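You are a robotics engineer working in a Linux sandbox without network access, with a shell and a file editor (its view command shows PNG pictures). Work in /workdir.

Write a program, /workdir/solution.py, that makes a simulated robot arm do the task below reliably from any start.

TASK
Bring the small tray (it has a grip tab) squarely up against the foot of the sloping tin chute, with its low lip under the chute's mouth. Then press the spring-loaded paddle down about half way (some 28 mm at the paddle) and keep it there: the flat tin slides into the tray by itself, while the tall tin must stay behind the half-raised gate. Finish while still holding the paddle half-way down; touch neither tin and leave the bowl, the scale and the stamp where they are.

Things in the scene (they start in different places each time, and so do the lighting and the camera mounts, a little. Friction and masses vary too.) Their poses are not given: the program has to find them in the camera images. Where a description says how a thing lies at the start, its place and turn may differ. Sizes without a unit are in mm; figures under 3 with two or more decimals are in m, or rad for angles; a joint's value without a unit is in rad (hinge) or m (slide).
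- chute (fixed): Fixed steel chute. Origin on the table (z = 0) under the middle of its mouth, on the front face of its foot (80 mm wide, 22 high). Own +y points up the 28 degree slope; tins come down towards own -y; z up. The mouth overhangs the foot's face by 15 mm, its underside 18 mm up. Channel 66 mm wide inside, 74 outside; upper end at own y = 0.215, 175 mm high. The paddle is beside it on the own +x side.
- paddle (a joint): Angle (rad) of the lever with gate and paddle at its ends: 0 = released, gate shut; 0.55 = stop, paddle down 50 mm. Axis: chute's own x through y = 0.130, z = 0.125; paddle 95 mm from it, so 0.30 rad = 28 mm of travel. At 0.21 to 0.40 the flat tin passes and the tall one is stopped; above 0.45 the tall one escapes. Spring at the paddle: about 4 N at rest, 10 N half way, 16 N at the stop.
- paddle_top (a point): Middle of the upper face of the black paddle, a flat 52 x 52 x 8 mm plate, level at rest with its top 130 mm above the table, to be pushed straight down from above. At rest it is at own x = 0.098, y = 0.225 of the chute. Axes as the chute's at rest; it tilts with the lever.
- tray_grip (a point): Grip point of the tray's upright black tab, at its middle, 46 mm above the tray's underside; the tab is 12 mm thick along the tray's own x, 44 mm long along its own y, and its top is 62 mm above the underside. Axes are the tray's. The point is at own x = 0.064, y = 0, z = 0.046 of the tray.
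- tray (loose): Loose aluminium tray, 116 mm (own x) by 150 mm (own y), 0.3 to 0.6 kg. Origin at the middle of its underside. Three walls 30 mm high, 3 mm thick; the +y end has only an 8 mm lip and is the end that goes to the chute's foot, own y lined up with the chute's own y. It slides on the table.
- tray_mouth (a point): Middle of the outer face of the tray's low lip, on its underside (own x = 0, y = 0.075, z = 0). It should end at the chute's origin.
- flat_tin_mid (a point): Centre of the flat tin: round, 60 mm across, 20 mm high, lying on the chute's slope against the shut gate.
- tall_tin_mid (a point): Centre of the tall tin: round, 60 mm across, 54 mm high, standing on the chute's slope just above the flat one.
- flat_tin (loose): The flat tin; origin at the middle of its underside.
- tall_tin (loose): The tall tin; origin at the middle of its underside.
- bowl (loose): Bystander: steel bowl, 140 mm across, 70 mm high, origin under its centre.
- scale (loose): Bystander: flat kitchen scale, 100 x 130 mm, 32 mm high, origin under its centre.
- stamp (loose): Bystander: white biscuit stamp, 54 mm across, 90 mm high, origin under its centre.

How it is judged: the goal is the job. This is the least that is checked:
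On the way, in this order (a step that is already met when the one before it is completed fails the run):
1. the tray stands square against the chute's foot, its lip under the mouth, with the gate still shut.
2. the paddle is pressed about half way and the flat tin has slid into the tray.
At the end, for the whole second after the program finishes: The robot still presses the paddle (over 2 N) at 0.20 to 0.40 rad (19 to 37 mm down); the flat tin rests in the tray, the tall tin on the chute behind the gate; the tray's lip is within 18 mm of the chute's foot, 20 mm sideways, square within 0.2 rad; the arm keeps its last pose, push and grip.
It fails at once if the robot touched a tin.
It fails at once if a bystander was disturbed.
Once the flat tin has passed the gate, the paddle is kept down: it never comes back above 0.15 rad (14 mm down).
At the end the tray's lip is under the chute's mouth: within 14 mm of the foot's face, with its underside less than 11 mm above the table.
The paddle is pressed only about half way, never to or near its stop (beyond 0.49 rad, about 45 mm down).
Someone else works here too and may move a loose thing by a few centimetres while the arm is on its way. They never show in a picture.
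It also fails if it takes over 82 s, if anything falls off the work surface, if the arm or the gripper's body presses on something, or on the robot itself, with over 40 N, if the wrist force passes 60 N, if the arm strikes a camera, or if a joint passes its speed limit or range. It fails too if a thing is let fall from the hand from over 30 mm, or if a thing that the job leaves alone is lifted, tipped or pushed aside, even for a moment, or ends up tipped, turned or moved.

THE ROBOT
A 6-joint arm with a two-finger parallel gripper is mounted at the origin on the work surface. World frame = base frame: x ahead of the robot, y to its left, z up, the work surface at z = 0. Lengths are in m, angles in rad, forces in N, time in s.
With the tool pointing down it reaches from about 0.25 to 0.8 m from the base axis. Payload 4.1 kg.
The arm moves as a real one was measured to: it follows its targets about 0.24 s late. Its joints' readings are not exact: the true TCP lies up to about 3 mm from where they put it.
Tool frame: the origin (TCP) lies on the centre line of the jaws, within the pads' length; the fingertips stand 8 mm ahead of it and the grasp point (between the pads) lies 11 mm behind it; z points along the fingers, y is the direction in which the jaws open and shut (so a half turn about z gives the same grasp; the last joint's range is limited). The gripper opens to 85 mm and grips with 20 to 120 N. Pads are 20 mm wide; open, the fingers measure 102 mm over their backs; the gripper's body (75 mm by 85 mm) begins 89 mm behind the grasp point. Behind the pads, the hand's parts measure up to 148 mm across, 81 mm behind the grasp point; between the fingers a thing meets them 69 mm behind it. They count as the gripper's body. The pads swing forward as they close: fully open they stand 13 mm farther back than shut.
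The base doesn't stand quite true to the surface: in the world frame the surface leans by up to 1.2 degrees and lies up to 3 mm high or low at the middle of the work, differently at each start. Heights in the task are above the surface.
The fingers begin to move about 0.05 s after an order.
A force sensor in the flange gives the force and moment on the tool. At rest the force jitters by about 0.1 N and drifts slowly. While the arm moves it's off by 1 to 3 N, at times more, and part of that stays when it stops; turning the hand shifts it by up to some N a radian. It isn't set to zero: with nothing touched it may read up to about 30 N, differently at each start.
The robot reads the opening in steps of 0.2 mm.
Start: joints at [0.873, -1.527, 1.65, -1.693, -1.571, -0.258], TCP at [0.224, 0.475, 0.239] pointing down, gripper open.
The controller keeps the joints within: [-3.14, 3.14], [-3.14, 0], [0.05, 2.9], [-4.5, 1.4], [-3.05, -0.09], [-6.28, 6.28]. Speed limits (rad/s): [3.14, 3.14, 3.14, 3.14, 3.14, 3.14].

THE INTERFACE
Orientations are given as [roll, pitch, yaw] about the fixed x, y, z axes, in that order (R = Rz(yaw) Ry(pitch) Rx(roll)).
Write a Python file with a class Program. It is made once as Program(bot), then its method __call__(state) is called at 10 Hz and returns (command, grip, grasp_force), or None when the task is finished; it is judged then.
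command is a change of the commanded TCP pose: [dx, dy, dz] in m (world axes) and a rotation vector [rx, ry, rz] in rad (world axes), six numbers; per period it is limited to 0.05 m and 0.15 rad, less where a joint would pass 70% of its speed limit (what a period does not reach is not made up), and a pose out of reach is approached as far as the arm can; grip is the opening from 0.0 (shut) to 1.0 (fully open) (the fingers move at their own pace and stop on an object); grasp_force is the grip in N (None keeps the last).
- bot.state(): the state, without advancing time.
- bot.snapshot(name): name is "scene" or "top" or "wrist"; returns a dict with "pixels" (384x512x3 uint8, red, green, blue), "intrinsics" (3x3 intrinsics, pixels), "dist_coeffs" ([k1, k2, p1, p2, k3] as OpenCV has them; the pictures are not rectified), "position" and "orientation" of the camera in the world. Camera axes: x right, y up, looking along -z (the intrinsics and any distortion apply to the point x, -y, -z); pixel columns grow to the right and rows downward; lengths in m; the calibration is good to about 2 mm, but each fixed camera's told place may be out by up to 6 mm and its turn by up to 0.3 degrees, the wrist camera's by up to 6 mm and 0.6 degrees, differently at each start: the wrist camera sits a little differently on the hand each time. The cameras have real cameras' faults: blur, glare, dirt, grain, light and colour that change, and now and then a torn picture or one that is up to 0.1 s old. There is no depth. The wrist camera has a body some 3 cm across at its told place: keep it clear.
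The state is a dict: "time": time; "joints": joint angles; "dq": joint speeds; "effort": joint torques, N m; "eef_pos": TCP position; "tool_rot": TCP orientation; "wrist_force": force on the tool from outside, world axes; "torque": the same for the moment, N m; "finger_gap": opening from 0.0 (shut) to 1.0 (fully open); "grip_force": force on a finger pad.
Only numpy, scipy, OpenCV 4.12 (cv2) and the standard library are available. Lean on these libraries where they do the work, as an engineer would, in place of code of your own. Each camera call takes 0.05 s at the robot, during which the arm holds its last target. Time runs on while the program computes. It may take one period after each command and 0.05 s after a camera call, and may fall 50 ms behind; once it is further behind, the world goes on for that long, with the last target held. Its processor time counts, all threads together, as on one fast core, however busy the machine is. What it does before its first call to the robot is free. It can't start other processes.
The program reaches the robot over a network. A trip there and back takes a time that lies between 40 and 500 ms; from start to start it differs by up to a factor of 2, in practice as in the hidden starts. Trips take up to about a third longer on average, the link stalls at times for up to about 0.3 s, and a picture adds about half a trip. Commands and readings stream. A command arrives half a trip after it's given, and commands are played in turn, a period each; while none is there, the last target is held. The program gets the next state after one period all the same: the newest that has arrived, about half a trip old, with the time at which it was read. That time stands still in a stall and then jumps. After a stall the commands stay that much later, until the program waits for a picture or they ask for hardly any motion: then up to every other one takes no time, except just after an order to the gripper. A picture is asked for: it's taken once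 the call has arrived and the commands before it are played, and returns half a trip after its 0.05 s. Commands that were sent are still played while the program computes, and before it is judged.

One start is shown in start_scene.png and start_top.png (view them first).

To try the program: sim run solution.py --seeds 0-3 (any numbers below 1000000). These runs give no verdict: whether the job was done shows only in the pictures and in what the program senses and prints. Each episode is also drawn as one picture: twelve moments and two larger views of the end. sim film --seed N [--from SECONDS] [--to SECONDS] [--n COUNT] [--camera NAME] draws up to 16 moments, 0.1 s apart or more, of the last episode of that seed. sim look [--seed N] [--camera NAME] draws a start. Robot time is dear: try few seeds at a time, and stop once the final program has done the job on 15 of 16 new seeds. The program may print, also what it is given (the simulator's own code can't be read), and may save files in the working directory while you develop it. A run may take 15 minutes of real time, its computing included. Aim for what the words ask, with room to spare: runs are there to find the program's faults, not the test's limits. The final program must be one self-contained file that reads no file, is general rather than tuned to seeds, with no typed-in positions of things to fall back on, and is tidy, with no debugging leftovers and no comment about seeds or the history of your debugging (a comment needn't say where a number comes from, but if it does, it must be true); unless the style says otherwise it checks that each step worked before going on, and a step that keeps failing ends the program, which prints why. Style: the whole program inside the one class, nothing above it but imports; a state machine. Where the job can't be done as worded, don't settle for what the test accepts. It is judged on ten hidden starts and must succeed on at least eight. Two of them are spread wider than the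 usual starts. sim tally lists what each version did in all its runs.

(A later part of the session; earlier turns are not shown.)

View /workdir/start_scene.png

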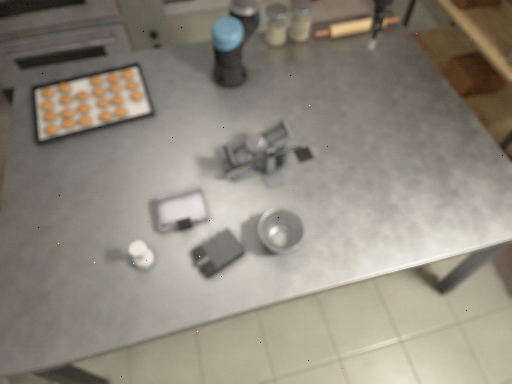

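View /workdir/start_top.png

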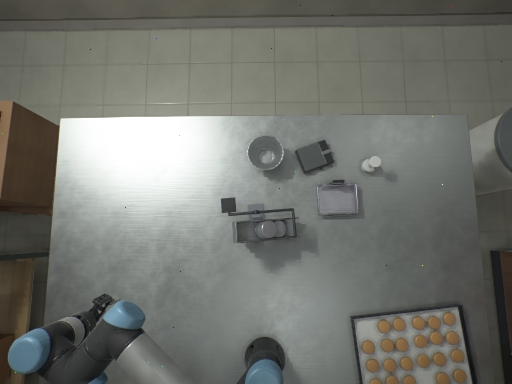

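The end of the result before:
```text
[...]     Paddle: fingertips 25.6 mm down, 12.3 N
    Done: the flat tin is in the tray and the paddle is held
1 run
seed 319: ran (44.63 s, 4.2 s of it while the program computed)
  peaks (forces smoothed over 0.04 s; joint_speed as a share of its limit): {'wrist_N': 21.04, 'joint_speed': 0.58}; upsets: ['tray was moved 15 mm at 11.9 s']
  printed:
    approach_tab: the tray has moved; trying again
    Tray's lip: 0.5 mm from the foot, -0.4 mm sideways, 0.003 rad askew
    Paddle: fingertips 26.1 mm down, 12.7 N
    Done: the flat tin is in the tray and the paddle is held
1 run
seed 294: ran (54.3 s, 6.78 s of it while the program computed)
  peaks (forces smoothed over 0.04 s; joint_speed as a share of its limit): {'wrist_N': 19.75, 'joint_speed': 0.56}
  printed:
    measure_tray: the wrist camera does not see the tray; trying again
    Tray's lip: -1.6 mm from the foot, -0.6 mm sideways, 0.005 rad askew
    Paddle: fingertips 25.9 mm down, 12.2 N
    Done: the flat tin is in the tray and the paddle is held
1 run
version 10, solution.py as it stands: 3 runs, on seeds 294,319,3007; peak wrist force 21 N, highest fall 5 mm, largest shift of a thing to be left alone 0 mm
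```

```bash
cd /workdir; sed -n '/def best_line/,$p' solution.py; for n in $(grep -oP '(?<=def )\w+|self\.\K[a-zA-Z_]+' solution.py | sort -u); do c=$(grep -cw $n solution.py); [ $c -lt 2 ] && echo "once: $n"; done; awk 'length>140' solution.py | wc -l
```

```bash
cd /workdir; sim run solution.py --seeds 4000-4007 | grep -v drawn; sim tally | tail -1
```

```text
    def best_line(self, bystanders):
        """The straightest (side, skew) that leaves room."""
        def merit(line):
            return min(self.room(bystanders, line), self.ROOM) - 0.25 * abs(line[0]) - 0.03 * abs(line[1])

        shares = np.linspace(-1, 1, 9)
        return max(((a * self.SIDE_PLAY, b * self.SKEW_PLAY) for a in shares for b in shares), key=merit)

    def holds_tab(self):
        """The fingers flex under load, so the 12 mm tab reads some millimetres thinner."""
        return 0.003 < self.now["finger_gap"] * self.STROKE < 0.016

    def spring_onset(self, heights, forces):
        """The height at which the spring's force sets in, by fitting its curve to the readings."""
        tops = np.arange(heights.min(), heights.max(), 0.0002)
        depth = tops[:, None] - heights
        spring = np.clip(depth / 0.0005, 0, 1) * (self.PRELOAD + self.SPRING * depth)
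        return tops[np.var(forces - spring, axis=1).argmin()]

    # ------------------------------------------------------------------ motion

    def step_to(self, place, turn=None):
        """The command that takes the commanded pose to the given one."""
        turn = self.target_turn if turn is None else turn
        command = np.r_[place - self.target, (turn * self.target_turn.inv()).as_rotvec()]
        self.target, self.target_turn = np.array(place), turn
        return command

    def wait(self, periods):
        for _ in range(periods):
            yield np.zeros(6)

    def move(self, place, yaw=None, speed=0.25, settle=True):
        """A smooth straight move with the tool pointing down; `speed` is the mean speed."""
        start, start_turn = self.target, self.target_turn
        turn = start_turn if yaw is None else Rotation.from_euler("xyz", [np.pi, 0, yaw])
        swing = (turn * start_turn.inv()).as_rotvec()
        if abs(self.now["joints"][5] - swing[2]) > 5.2:  # go round the other way, within the last joint's range
            swing *= 1 - 2 * np.pi / np.linalg.norm(swing)
        seconds = max(np.linalg.norm(place - start) / speed, np.linalg.norm(swing) / 0.85, 0.3)
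        periods = int(np.ceil(seconds / self.PERIOD))
        for share in (1 - np.cos(np.pi * np.arange(1, periods + 1) / periods)) / 2:
            yield self.step_to(start + share * (place - start), Rotation.from_rotvec(share * swing) * start_turn)
        if settle:
            yield from self.settle()

    def rise(self, height):
        if self.target[2] < height - 0.02:
            yield from self.move([*self.target[:2], height], speed=0.15, settle=False)

    def settle(self):
        """Waits until the arm stands still at its target."""
        for waited in range(25):
            yield np.zeros(6)
            miss = np.linalg.norm(self.now["eef_pos"] - self.target)
            if miss < (0.001 if waited < 8 else 0.003) and np.abs(self.now["dq"]).max() < 0.01:
                return
        if miss > 0.005:
            raise RuntimeError(f"the arm stays {miss * 1000:.0f} mm from its target")

    def mean_force(self):
        readings = []
        for _ in range(3):
            yield np.zeros(6)
            readings.append(self.now["wrist_force"])
        return np.mean(readings, axis=0)

    def feel(self, place, limit, speed, lead, back_off=True):
        """Creeps towards `place` until something resists with `limit` N.

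        The target never leads the last reading by more than `lead`, so a slow link cannot
        drive the hand far into what it meets. Returns the (height, force) readings up to
        the touch, or None if nothing was met.
        """
        start, zero = self.target, np.array(self.now["wrist_force"])
        length = np.linalg.norm(place - start)
        way = (place - start) / length
        sent, trace = 0.0, []
        for _ in range(int(length / min(speed, lead) / self.PERIOD) + 30):
            reached = (self.now["eef_pos"] - start) @ way
            force = (zero - self.now["wrist_force"]) @ way
            trace.append((self.now["eef_pos"][2], force))
            if force > limit:
                if back_off:
                    yield self.step_to(start + reached * way)
                return trace
            if reached > length - 0.001:
                yield self.step_to(place)
                return None
            sent = max(sent, min(sent + speed * self.PERIOD, reached + lead, length))
            yield self.step_to(start + sent * way)
        raise RuntimeError("the arm does not follow its target")

    def set_fingers(self, opening):
        """Moves the fingers, waits until they have stopped and returns their gap."""
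        self.opening, self.squeeze = opening, self.HOLD_FORCE
        gaps = [self.now["finger_gap"]]
        for _ in range(25):
            yield np.zeros(6)
            gaps.append(self.now["finger_gap"])
            there = abs(gaps[-1] - opening) < 0.03 or (opening < gaps[0] and self.now["grip_force"] > self.squeeze / 2)
            if there and np.ptp(gaps[-3:]) < 0.005:
                break
        return gaps[-1] * self.STROKE

    # ------------------------------------------------------------------ geometry

    @staticmethod
    def rz(yaw):
        c, s = np.cos(yaw), np.sin(yaw)
        return np.array([[c, -s, 0], [s, c, 0], [0, 0, 1]])

    def on(self, pose, point):
        """A point of a thing, from its own axes to the world's."""
        return np.asarray(point) @ self.rz(pose[3]).T + pose[:3]

    def own(self, pose, point):
        return (point - pose[:3]) @ self.rz(pose[3])

    @staticmethod
    def edges(corners, signed=0.0, weight=1.0, step=0.008):
        """Samples a polyline into rows of [point, direction, signed weight, unsigned weight].

        Seen from above, signed > 0 expects the darker side on the left, signed < 0 on the
        right, and signed = 0 takes either.
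        """
        corners, rows = np.array(corners, float), []
        for a, b in zip(corners[:-1], corners[1:]):
            length = np.linalg.norm(b - a)
            count = max(1, round(length / step))
            for share in (np.arange(count) + 0.5) / count:
                rows.append([*(a + share * (b - a)), *((b - a) / length), weight * signed, weight * (1 - abs(signed))])
        return np.array(rows)

    def rectangle(self, x0, x1, y0, y1, z, **style):
        return self.edges([(x0, y0, z), (x1, y0, z), (x1, y1, z), (x0, y1, z), (x0, y0, z)], **style)

    def ring(self, radius, z, y=0.0, slope=0.0, first=0.0, last=2 * np.pi, **style):
        angles = np.linspace(first, last, round((last - first) / 0.3))
        across, along = radius * np.cos(angles), radius * np.sin(angles)
        return self.edges(np.c_[across, y + along * np.cos(slope), z + along * np.sin(slope)], **style)

    @staticmethod
    def area(x0, x1, y0, y1):
        """Points that cover a rectangle on the table."""
        xs, ys = (np.linspace(a, b, int((b - a) / 0.004) + 2) for a, b in ((x0, x1), (y0, y1)))
        return np.stack(np.meshgrid(xs, ys, [0.0]), axis=-1).reshape(-1, 3)

    def chute_model(self):
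        """The chute with its gate shut. Sizes that the task does not give were measured in wrist pictures."""
        slope = np.radians(28)
        return np.vstack([
            self.rectangle(0.072, 0.124, 0.199, 0.251, 0.128, signed=0.7, weight=1.5),  # paddle
            self.edges([(-0.033, -0.006, 0.109), (0.068, -0.006, 0.109), (0.068, 0.120, 0.124)], signed=0.7),  # lever
            self.edges([(0.058, 0.120, 0.124), (0.058, 0.004, 0.109), (-0.033, 0.004, 0.109)], signed=0.7),
            self.edges([(0.068, 0.140, 0.125), (0.068, 0.198, 0.125)], signed=0.7),
            self.edges([(0.058, 0.226, 0.125), (0.058, 0.140, 0.125)], signed=0.7),
            self.edges([(0.0365, -0.02, 0.052), (0.0365, 0.2035, 0.17), (-0.0365, 0.2035, 0.17), (-0.0365, -0.02, 0.052)]),  # walls
            self.ring(0.03, 0.141, 0.089, slope, weight=0.6),  # tall tin
            self.ring(0.03, 0.081, 0.052, slope, 0.9 * np.pi, 2.1 * np.pi, weight=0.6),  # flat tin
        ])

    def tray_models(self):
        """The tray as a plain outline, and for close views with its rim as a bright line."""
        def rim(out, **style):
            x, y = 0.0565 + out, 0.0735 + out
            walls = self.edges([(-x, 0.075, 0.03), (-x, -y, 0.03), (x, -y, 0.03), (x, 0.075, 0.03)], **style)
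            return np.vstack([walls, self.edges([(0.055, y, 0.008), (-0.055, y, 0.008)], **style)])

        tab = self.rectangle(0.058, 0.070, -0.022, 0.022, 0.062, signed=1.0, weight=1.5, step=0.006)
        line = [rim(0.0018, signed=-1.0, weight=0.7), rim(-0.0018, signed=1.0, weight=0.7), rim(0.0, weight=0.3)]
        return np.vstack([rim(0.0), tab]), np.vstack([*line, tab])

    def bystander_models(self):
        """Scale, bowl and stamp: edges, least score and outline (half sides, radius).

        "hand" is the area beside the tray, in its own axes, where the tab or a finger could meet the
        thing. The tab passes over the scale's body and could meet only its narrower platform.
        """
        stamp = np.vstack([self.ring(0.021, 0.09, signed=-0.8), self.ring(0.027, 0.01, signed=-0.8)])
        scale = self.rectangle(-0.05, 0.05, -0.065, 0.065, 0.014, signed=0.7)
        bowl = self.ring(0.069, 0.07)
        return [
            {"edges": scale, "score": 0.60, "half": (0.05, 0.065), "radius": 0.0, "hand": self.area(0.058, 0.067, -0.022, 0.022)},
            {"edges": bowl, "score": 0.66, "half": (0.0, 0.0), "radius": 0.07, "hand": self.area(0.058, 0.090, -0.012, 0.012)},
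            {"edges": stamp, "score": 0.70, "half": (0.0, 0.0), "radius": 0.027, "hand": self.area(0.058, 0.100, -0.016, 0.016)},
        ]

    # ------------------------------------------------------------------ vision

    def look(self, camera):
        shot = self.bot.snapshot(camera)
        self.now = self.bot.state()
        return self.prepare(shot, camera == "wrist", self.now["tool_rot"][2])

    def prepare(self, shot, wrist, hand_yaw):
        """Turns a picture into a projection matrix and fields of edge direction that ignore brightness."""
        K = np.array(shot["intrinsics"], float)
        grey = cv2.undistort(shot["pixels"].astype(np.float32).mean(axis=2), K, np.array(shot["dist_coeffs"], float))
        grey = cv2.GaussianBlur(grey, (0, 0), 0.7)
        glare = -0.15 * np.log(260 - grey)  # brings out what is left of edges near white
        grey = glare + (np.sqrt(grey + 1) / 4 if wrist else np.log(grey + 4))
        gx, gy = cv2.Sobel(grey, cv2.CV_32F, 1, 0), cv2.Sobel(grey, cv2.CV_32F, 0, 1)
        power = gx * gx + gy * gy
        norm = cv2.GaussianBlur(power, (0, 0), 2.0) + 8 * np.median(power[::3, ::3]) + 0.002
        field = cv2.merge([gx / np.sqrt(norm), gy / np.sqrt(norm), (gx * gx - gy * gy) / norm, 2 * gx * gy / norm])
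        field -= cv2.blur(field, (31, 31))
        eye = np.array(shot["position"], float)
        if wrist:
            field[290:] = field[222:, 250:] = 0  # the hand's own parts
            eye -= self.rz(hand_yaw) @ self.camera_error
        axes = Rotation.from_euler("xyz", shot["orientation"]).as_matrix() * [1, -1, -1]
        return {"P": K @ axes.T @ np.c_[np.eye(3), -eye], "grey": grey,
                "sharp": cv2.GaussianBlur(field, (0, 0), 0.8),
                "soft": cv2.GaussianBlur(field, (0, 0), 1.6 if wrist else 1.0)}

    def score(self, view, model, places, yaw, layer):
        """How well the model's edges lie on the picture's at each of the places; about 1 at best."""
        M = view["P"][:, :3] @ self.rz(yaw)
        points, along = model[:, :3] @ M.T, model[:, 3:6] @ M.T
        origins = np.atleast_2d(places) @ view["P"][:, :3].T + view["P"][:, 3]
        middle = points + origins.mean(axis=0)
        tangent = along[:, :2] - middle[:, :2] / middle[:, 2:] * along[:, 2:]
        normal = np.arctan2(tangent[:, 0], -tangent[:, 1])
        weights = model[:, [6, 6, 7, 7]] * np.c_[np.cos(normal), np.sin(normal), np.cos(2 * normal), np.sin(2 * normal)]
        u, v, w = origins.T.astype(np.float32)[:, :, None] + points.T.astype(np.float32)[:, None, :]
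        seen = cv2.remap(view[layer], u / w, v / w, cv2.INTER_LINEAR)
        return seen.reshape(len(origins), -1) @ weights.ravel().astype(np.float32) / np.abs(model[:, 6:]).sum()

    def search(self, view, model, centre, half, cell, count=1, allowed=None):
        """The best distinct poses on a grid; `half` and `cell` are given for x, y, z and yaw."""
        *axes, yaws = (c + s * np.arange(-round(h / s), round(h / s) + 1) for c, h, s in zip(centre, half, cell))
        places = np.stack(np.meshgrid(*axes), axis=-1).reshape(-1, 3)
        if allowed:
            places = places[allowed(places)]
        scores = np.array([self.score(view, model, places, yaw, "soft") for yaw in yaws])
        found = []
        for _ in range(count):
            k, i = np.unravel_index(scores.argmax(), scores.shape)
            found.append(np.r_[places[i], yaws[k]])
            scores[np.ix_(np.cos(yaws - yaws[k]) > 0.8, np.linalg.norm(places - places[i], axis=1) < 4 * cell[0])] = -1
        return found

    def polish(self, views, model, pose, z_slack=0.02):
        """Climbs to the nearest best pose; returns it with its score."""
        unit = np.array([0.002, 0.002, min(0.003, z_slack), 0.015])

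        def cost(x):
            p = pose + x * unit
            fit = np.mean([self.score(view, model, p[:3], p[3], "sharp")[0] for view in views])
            return 0.01 * ((p[2] - pose[2]) / z_slack) ** 2 - fit

        options = {"initial_simplex": np.r_[np.zeros((1, 4)), np.eye(4)], "xatol": 0.05, "fatol": 1e-3}
        best = optimize.minimize(cost, np.zeros(4), method="Nelder-Mead", options=options)
        return pose + best.x * unit, -best.fun

    def locate(self, view, model, guess, reach, swing):
        """The pose, within about `reach` and `swing` of the guess, that fits a wrist picture best."""
        fits = []
        for rough in [guess, *self.search(view, model[::2], guess, (reach, reach, 0, swing), (0.002, 0.002, 1, 0.04), count=4)]:
            near, = self.search(view, model, rough, (0.009, 0.009, 0.015, 0.04), (0.0015, 0.0015, 0.005, 0.02))
            fits.append(self.polish([view], model, near))
        return max(fits, key=lambda fit: fit[1])

    def scan_table(self, view, sparse, model, count, allowed=None):
        """Candidate poses, with their scores, anywhere within reach and at any turn."""
        rough = self.search(view, sparse, (*self.WORK_CENTRE, 0.0), (*self.WORK_HALF, 0, np.pi), (0.007, 0.007, 1, 0.09), count, allowed)
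        return [self.polish([view], model, pose, z_slack=0.002) for pose in rough]

    def find_chute(self, view):
        return max(self.scan_table(view, self.chute_edges[::4], self.chute_edges, 4), key=lambda fit: fit[1])

    def could_be_tray(self, places):
        """Whether the tray's middle could be at these places: not on the chute, nor where it was ruled out."""
        x, y, _ = self.own(self.chute, places).T
        possible = (np.abs(x - 0.02) > 0.11) | (np.abs(y - 0.11) > 0.16)
        for place in self.not_tray:
            possible &= np.linalg.norm(places - place, axis=-1) > 0.05
        return possible

    def likeliest_tray(self, view):
        """The black tab helps to tell the tray from the scale."""
        fits = self.scan_table(view, self.tray_outline[::2], self.tray_outline, 12, self.could_be_tray)
        return max(((pose, score + self.tab_contrast(view, pose)) for pose, score in fits), key=lambda fit: fit[1])

    def find_tray(self, top_view):
        """Sets the tray's rough pose and says whether it was seen. Glare can hide it from the top camera."""
        best = self.likeliest_tray(top_view)
        if best[1] < (0.9 if self.not_tray else 0.7):
            best = max(best, self.likeliest_tray(self.look("scene")), key=lambda fit: fit[1])
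        self.tray, self.tray_sure = best[0], best[1] > 1.05
        return best[1] > 0.6

    def find_bystanders(self, view):
        """The bystanders around the dock, as (kind, pose); none can overlap a thing already found."""
        taken = np.vstack([self.on(self.tray, self.tray_area), self.on(self.top_chute, self.area(-0.037, 0.037, 0.0, 0.215))])
        centre, found = np.r_[self.on(self.top_chute, (0.0, -0.09, 0.0)), 0.0], []
        for kind in self.bystander_kinds:
            swing = 0.0 if kind["radius"] else self.QUARTER
            rough = self.search(view, kind["edges"], centre, (0.22, 0.22, 0, swing), (0.006, 0.006, 1, 0.1), count=6)
            fits = sorted((self.polish([view], kind["edges"], pose, z_slack=0.002) for pose in rough), key=lambda fit: -fit[1])
            for pose, score in fits:
                if score > kind["score"] and self.distance(kind, pose, taken) > -0.008:
                    found.append((kind, pose))
                    x, y = np.add(kind["half"], 0.7 * kind["radius"])
                    taken = np.vstack([taken, self.on(pose, self.area(-x, x, -y, y))])
                    break
        return found

    def is_elsewhere(self, view, model, expected, reach, swing):
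        """Whether a thing fits clearly better somewhere within `reach` than at its expected pose."""
        def best(reach, swing):
            pose, = self.search(view, model, expected, (reach, reach, 0, swing), (0.002, 0.002, 1, 0.03))
            return self.score(view, model, pose[:3], pose[3], "soft")[0]

        return best(reach, swing) - best(0.006, 0.03) > 0.1

    def tin_gain(self, before, after):
        """How much better a tin's rim fits inside the tray than it did before the paddle was pressed."""
        places = self.on(self.tray, self.area(-0.035, 0.035, -0.055, 0.035))
        was, now = (self.score(view, self.tin_edges, places, 0.0, "sharp") for view in (before, after))
        return now.max() - was[now.argmax()]

    def sample(self, view, points):
        u, v, w = (view["P"] @ np.c_[points, np.ones(len(points))].T).astype(np.float32)[:, None]
        return cv2.remap(view["grey"], u / w, v / w, cv2.INTER_LINEAR, borderMode=cv2.BORDER_REPLICATE)[0]

    def tab_contrast(self, view, pose):
        """How much darker the tab is than both the tray's floor and the table beside it."""
        def shade(xs, ys, z):
            return self.sample(view, self.on(pose, [(x, y, z) for x in xs for y in ys])).mean()

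        along = np.linspace(-0.016, 0.016, 5)
        floor, beside = shade((-0.02, 0, 0.02), 2 * along, 0.003), shade((0.064, 0.068), (-0.05, -0.04, 0.04, 0.05), 0.06)
        return np.clip(min(floor, beside) - shade((0.061, 0.064, 0.067), along, 0.06), -0.3, 0.3)
once: __call__
once: __init__
1
```

```text
seed 4000: ran (46.37 s, 4.73 s of it while the program computed)
  peaks (forces smoothed over 0.04 s; joint_speed as a share of its limit): {'wrist_N': 20.66, 'joint_speed': 0.56}; upsets: ['tray was moved 28 mm at 12.7 s']
  printed:
    approach_tab: the tray has moved; trying again
    Tray's lip: 1.7 mm from the foot, -1.3 mm sideways, 0.009 rad askew
    Paddle: fingertips 25.8 mm down, 11.9 N
    Done: the flat tin is in the tray and the paddle is held
seed 4001: ran (44.91 s, 4.27 s of it while the program computed)
  peaks (forces smoothed over 0.04 s; joint_speed as a share of its limit): {'wrist_N': 21.23, 'joint_speed': 0.56}
  printed:
    Tray's lip: -1.0 mm from the foot, 1.2 mm sideways, 0.001 rad askew
    Paddle: fingertips 25.8 mm down, 11.6 N
    Done: the flat tin is in the tray and the paddle is held
seed 4002: ran (49.97 s, 4.78 s of it while the program computed)
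  peaks (forces smoothed over 0.04 s; joint_speed as a share of its limit): {'wrist_N': 27.85, 'joint_speed': 0.55}; upsets: ['tray was moved 17 mm at 10.1 s']
  printed:
    Tray's lip: -0.3 mm from the foot, -0.3 mm sideways, 0.010 rad askew
    Paddle: fingertips 25.7 mm down, 12.2 N
    Done: the flat tin is in the tray and the paddle is held
seed 4003: ran (47.0 s, 4.27 s of it while the program computed)
  peaks (forces smoothed over 0.04 s; joint_speed as a share of its limit): {'wrist_N': 19.33, 'joint_speed': 0.57}
  printed:
    Tray's lip: 1.9 mm from the foot, -0.2 mm sideways, -0.001 rad askew
    Paddle: fingertips 26.0 mm down, 13.0 N
    Done: the flat tin is in the tray and the paddle is held
seed 4004: ran (46.8 s, 3.74 s of it while the program computed)
  peaks (forces smoothed over 0.04 s; joint_speed as a share of its limit): {'wrist_N': 17.27, 'joint_speed': 0.54}; upsets: ['tray was moved 32 mm at 10.5 s']
  printed:
    Tray's lip: -0.4 mm from the foot, -0.5 mm sideways, 0.006 rad askew
    Paddle: fingertips 25.6 mm down, 11.2 N
    Done: the flat tin is in the tray and the paddle is held
seed 4005: ran (45.74 s, 3.97 s of it while the program computed)
  peaks (forces smoothed over 0.04 s; joint_speed as a share of its limit): {'wrist_N': 13.35, 'joint_speed': 0.54}
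  printed:
    Tray's lip: 1.2 mm from the foot, -0.8 mm sideways, 0.002 rad askew
    Paddle: fingertips 25.7 mm down, 11.6 N
    Done: the flat tin is in the tray and the paddle is held
seed 4006: ran (47.39 s, 5.33 s of it while the program computed)
  peaks (forces smoothed over 0.04 s; joint_speed as a share of its limit): {'wrist_N': 19.87, 'joint_speed': 0.54}
  printed:
    Tray's lip: 1.5 mm from the foot, -1.3 mm sideways, 0.008 rad askew
    Paddle: fingertips 25.6 mm down, 11.1 N
    Done: the flat tin is in the tray and the paddle is held
seed 4007: ran (45.51 s, 3.94 s of it while the program computed)
  peaks (forces smoothed over 0.04 s; joint_speed as a share of its limit): {'wrist_N': 20.8, 'joint_speed': 0.56}; upsets: ['tray was moved 26 mm at 10.3 s']
  printed:
    Tray's lip: 1.6 mm from the foot, -1.9 mm sideways, 0.003 rad askew
    Paddle: fingertips 25.9 mm down, 12.1 N
    Done: the flat tin is in the tray and the paddle is held
8 run
version 10, solution.py as it stands: 11 runs, on seeds 294,319,3007,4000-4007; peak wrist force 28 N, highest fall 6 mm, largest shift of a thing to be left alone 0 mm
```

```bash
cd /workdir; sim run solution.py --seeds 4008-4015 | grep -v drawn; sim tally | tail -2; python3 -c "
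import cv2,glob,numpy as np
ims=[]
for s in range(4000,4016):
    i=cv2.imread(sorted(glob.glob(f'pics/film_*_{s}.png'))[-1])
    a=cv2.resize(i[675+140:675+310,600+170:600+430],(494,323),interpolation=cv2.INTER_CUBIC); cv2.putText(a,str(s),(4,20),0,.7,(0,255,255),2); ims.append(a)
cv2.imwrite('m.png',np.vstack([np.hstack(ims[k:k+4]) for k in range(0,16,4)]))"
```

View /workdir/m.png

```text
seed 4008: ran (46.52 s, 5.14 s of it while the program computed)
  peaks (forces smoothed over 0.04 s; joint_speed as a share of its limit): {'wrist_N': 19.83, 'joint_speed': 0.56}; upsets: ['tray was moved 23 mm at 13.7 s']
  printed:
    approach_tab: the tray has moved; trying again
    Tray's lip: 0.6 mm from the foot, 0.6 mm sideways, -0.004 rad askew
    Paddle: fingertips 25.8 mm down, 13.0 N
    Done: the flat tin is in the tray and the paddle is held
seed 4009: ran (54.87 s, 4.67 s of it while the program computed)
  peaks (forces smoothed over 0.04 s; joint_speed as a share of its limit): {'wrist_N': 13.05, 'joint_speed': 0.54}
  printed:
    Bystander beside the dock: 12 mm to spare at 0 mm sideways, 0.00 rad
    Tray's lip: 0.5 mm from the foot, -0.4 mm sideways, 0.005 rad askew
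    Paddle: fingertips 25.7 mm down, 11.7 N
    Done: the flat tin is in the tray and the paddle is held
seed 4010: ran (46.2 s, 3.89 s of it while the program computed)
  peaks (forces smoothed over 0.04 s; joint_speed as a share of its limit): {'wrist_N': 19.21, 'joint_speed': 0.56}; upsets: ['tray was moved 19 mm at 10.0 s']
  printed:
    Tray's lip: 0.4 mm from the foot, -0.2 mm sideways, 0.004 rad askew
    Paddle: fingertips 25.9 mm down, 11.9 N
    Done: the flat tin is in the tray and the paddle is held
seed 4011: ran (44.38 s, 5.35 s of it while the program computed)
  peaks (forces smoothed over 0.04 s; joint_speed as a share of its limit): {'wrist_N': 20.98, 'joint_speed': 0.56}; upsets: ['tray was moved 21 mm at 12.5 s']
  printed:
    approach_tab: the tray has moved; trying again
    Tray's lip: 2.1 mm from the foot, -2.0 mm sideways, 0.006 rad askew
    Paddle: fingertips 25.9 mm down, 12.2 N
    Done: the flat tin is in the tray and the paddle is held
seed 4012: ran (44.18 s, 4.04 s of it while the program computed)
  peaks (forces smoothed over 0.04 s; joint_speed as a share of its limit): {'wrist_N': 21.18, 'joint_speed': 0.57}
  printed:
    Tray's lip: 0.9 mm from the foot, 0.2 mm sideways, 0.002 rad askew
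    Paddle: fingertips 26.0 mm down, 12.2 N
    Done: the flat tin is in the tray and the paddle is held
seed 4013: ran (44.09 s, 4.26 s of it while the program computed)
  peaks (forces smoothed over 0.04 s; joint_speed as a share of its limit): {'wrist_N': 18.46, 'joint_speed': 0.56}
  printed:
    Tray's lip: 1.5 mm from the foot, -0.1 mm sideways, 0.008 rad askew
    Paddle: fingertips 25.9 mm down, 12.7 N
    Done: the flat tin is in the tray and the paddle is held
seed 4014: ran (48.69 s, 3.97 s of it while the program computed)
  peaks (forces smoothed over 0.04 s; joint_speed as a share of its limit): {'wrist_N': 25.35, 'joint_speed': 0.57}; upsets: ['tray was moved 34 mm at 12.4 s']
  printed:
    approach_tab: the tray has moved; trying again
    Tray's lip: 2.2 mm from the foot, -0.2 mm sideways, 0.002 rad askew
    Paddle: fingertips 25.9 mm down, 12.5 N
    Done: the flat tin is in the tray and the paddle is held
seed 4015: ran (45.0 s, 3.85 s of it while the program computed)
  peaks (forces smoothed over 0.04 s; joint_speed as a share of its limit): {'wrist_N': 20.4, 'joint_speed': 0.56}
  printed:
    Tray's lip: 0.9 mm from the foot, -0.0 mm sideways, 0.002 rad askew
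    Paddle: fingertips 25.8 mm down, 12.1 N
    Done: the flat tin is in the tray and the paddle is held
8 run
version 9, solution.py: 17 runs, on seeds 114,3000-3015; peak wrist force 86 N, highest fall 6 mm, largest shift of a thing to be left alone 0 mm
version 10, solution.py as it stands: 19 runs, on seeds 294,319,3007,4000-4015; peak wrist force 28 N, highest fall 6 mm, largest shift of a thing to be left alone 0 mm
```

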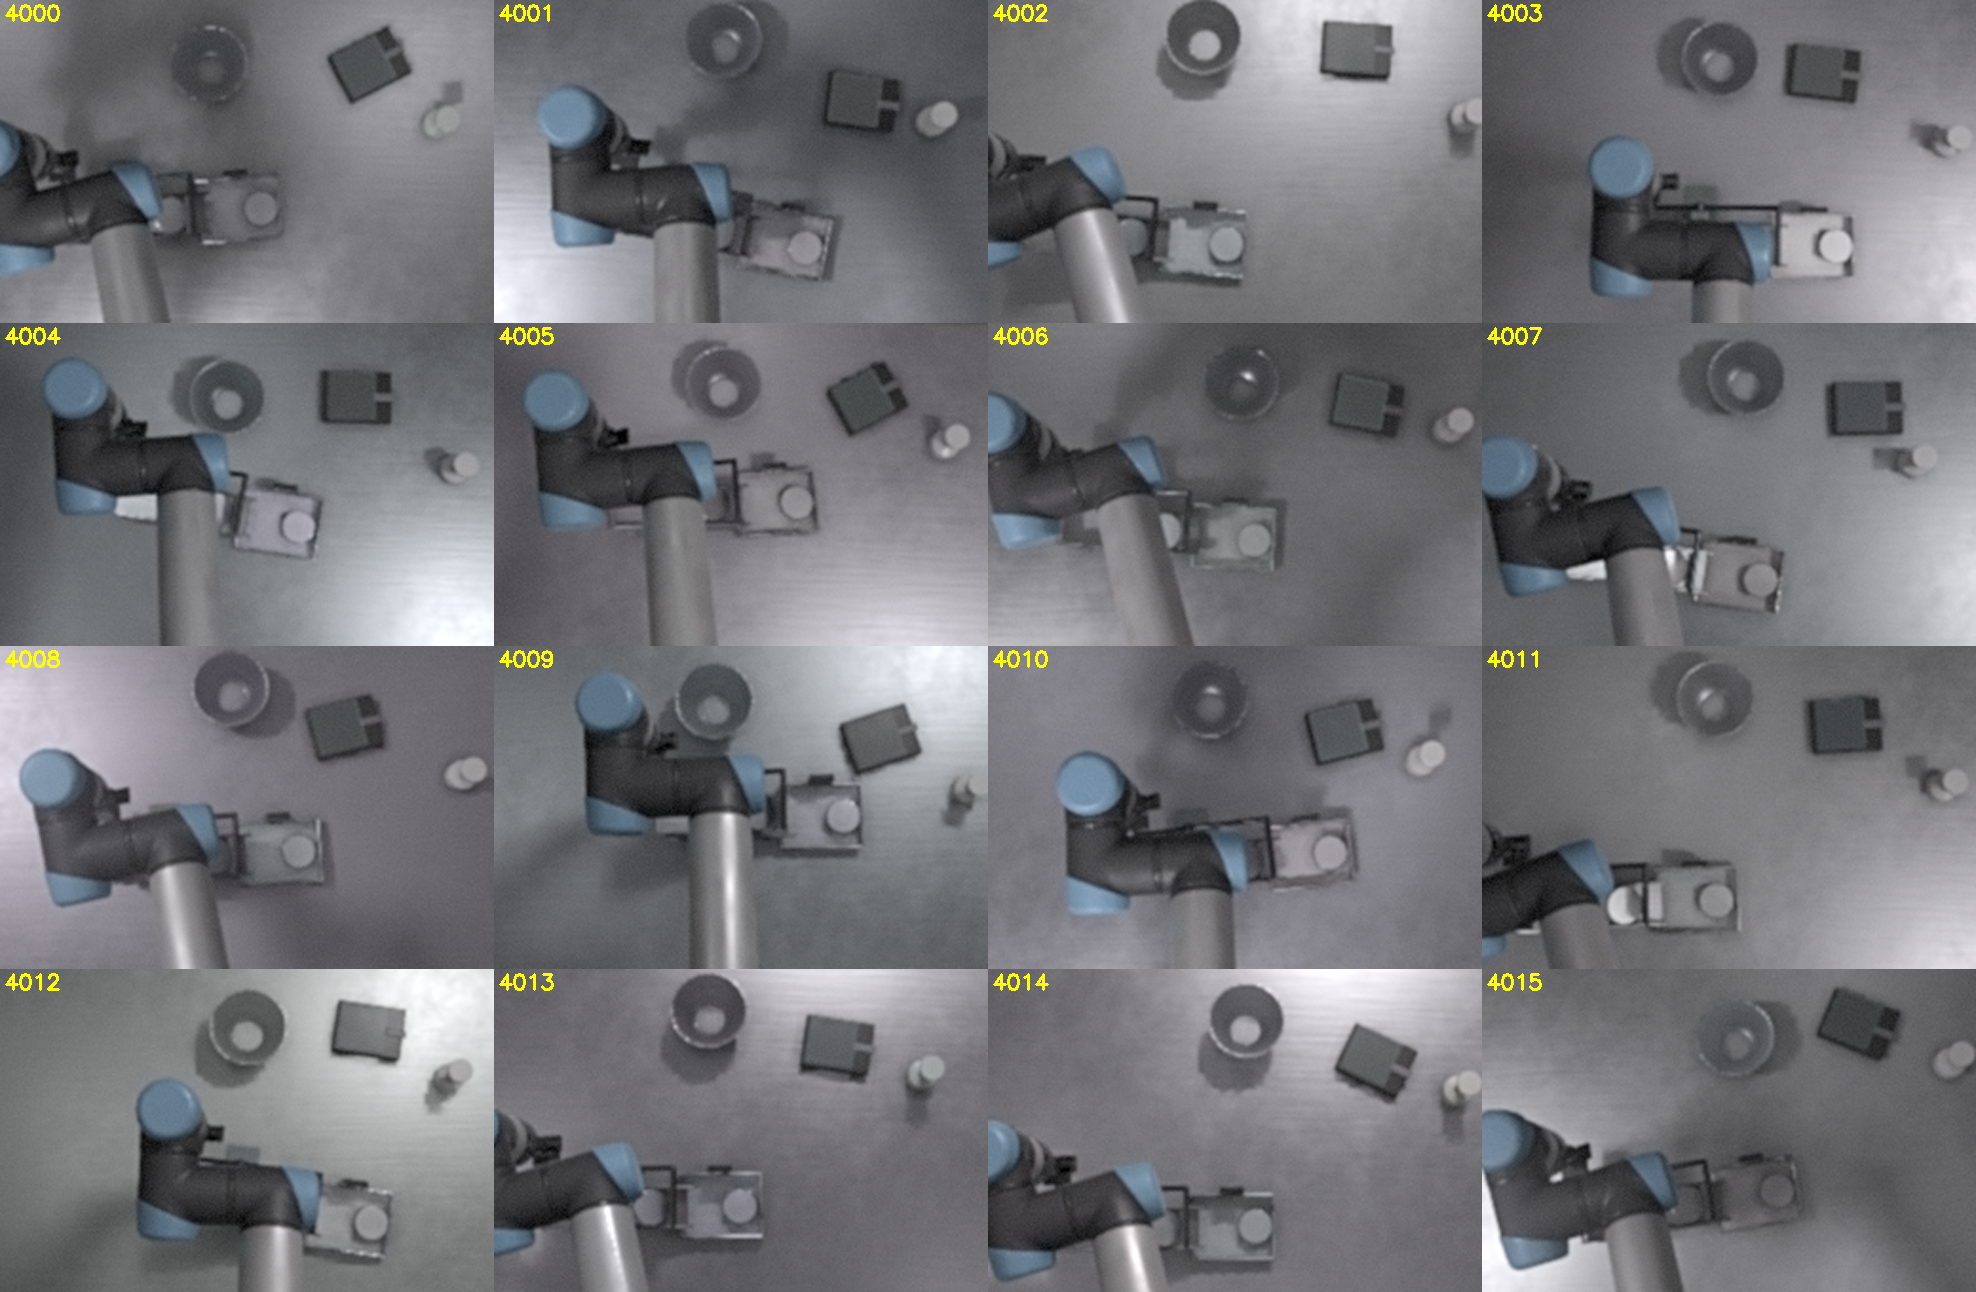

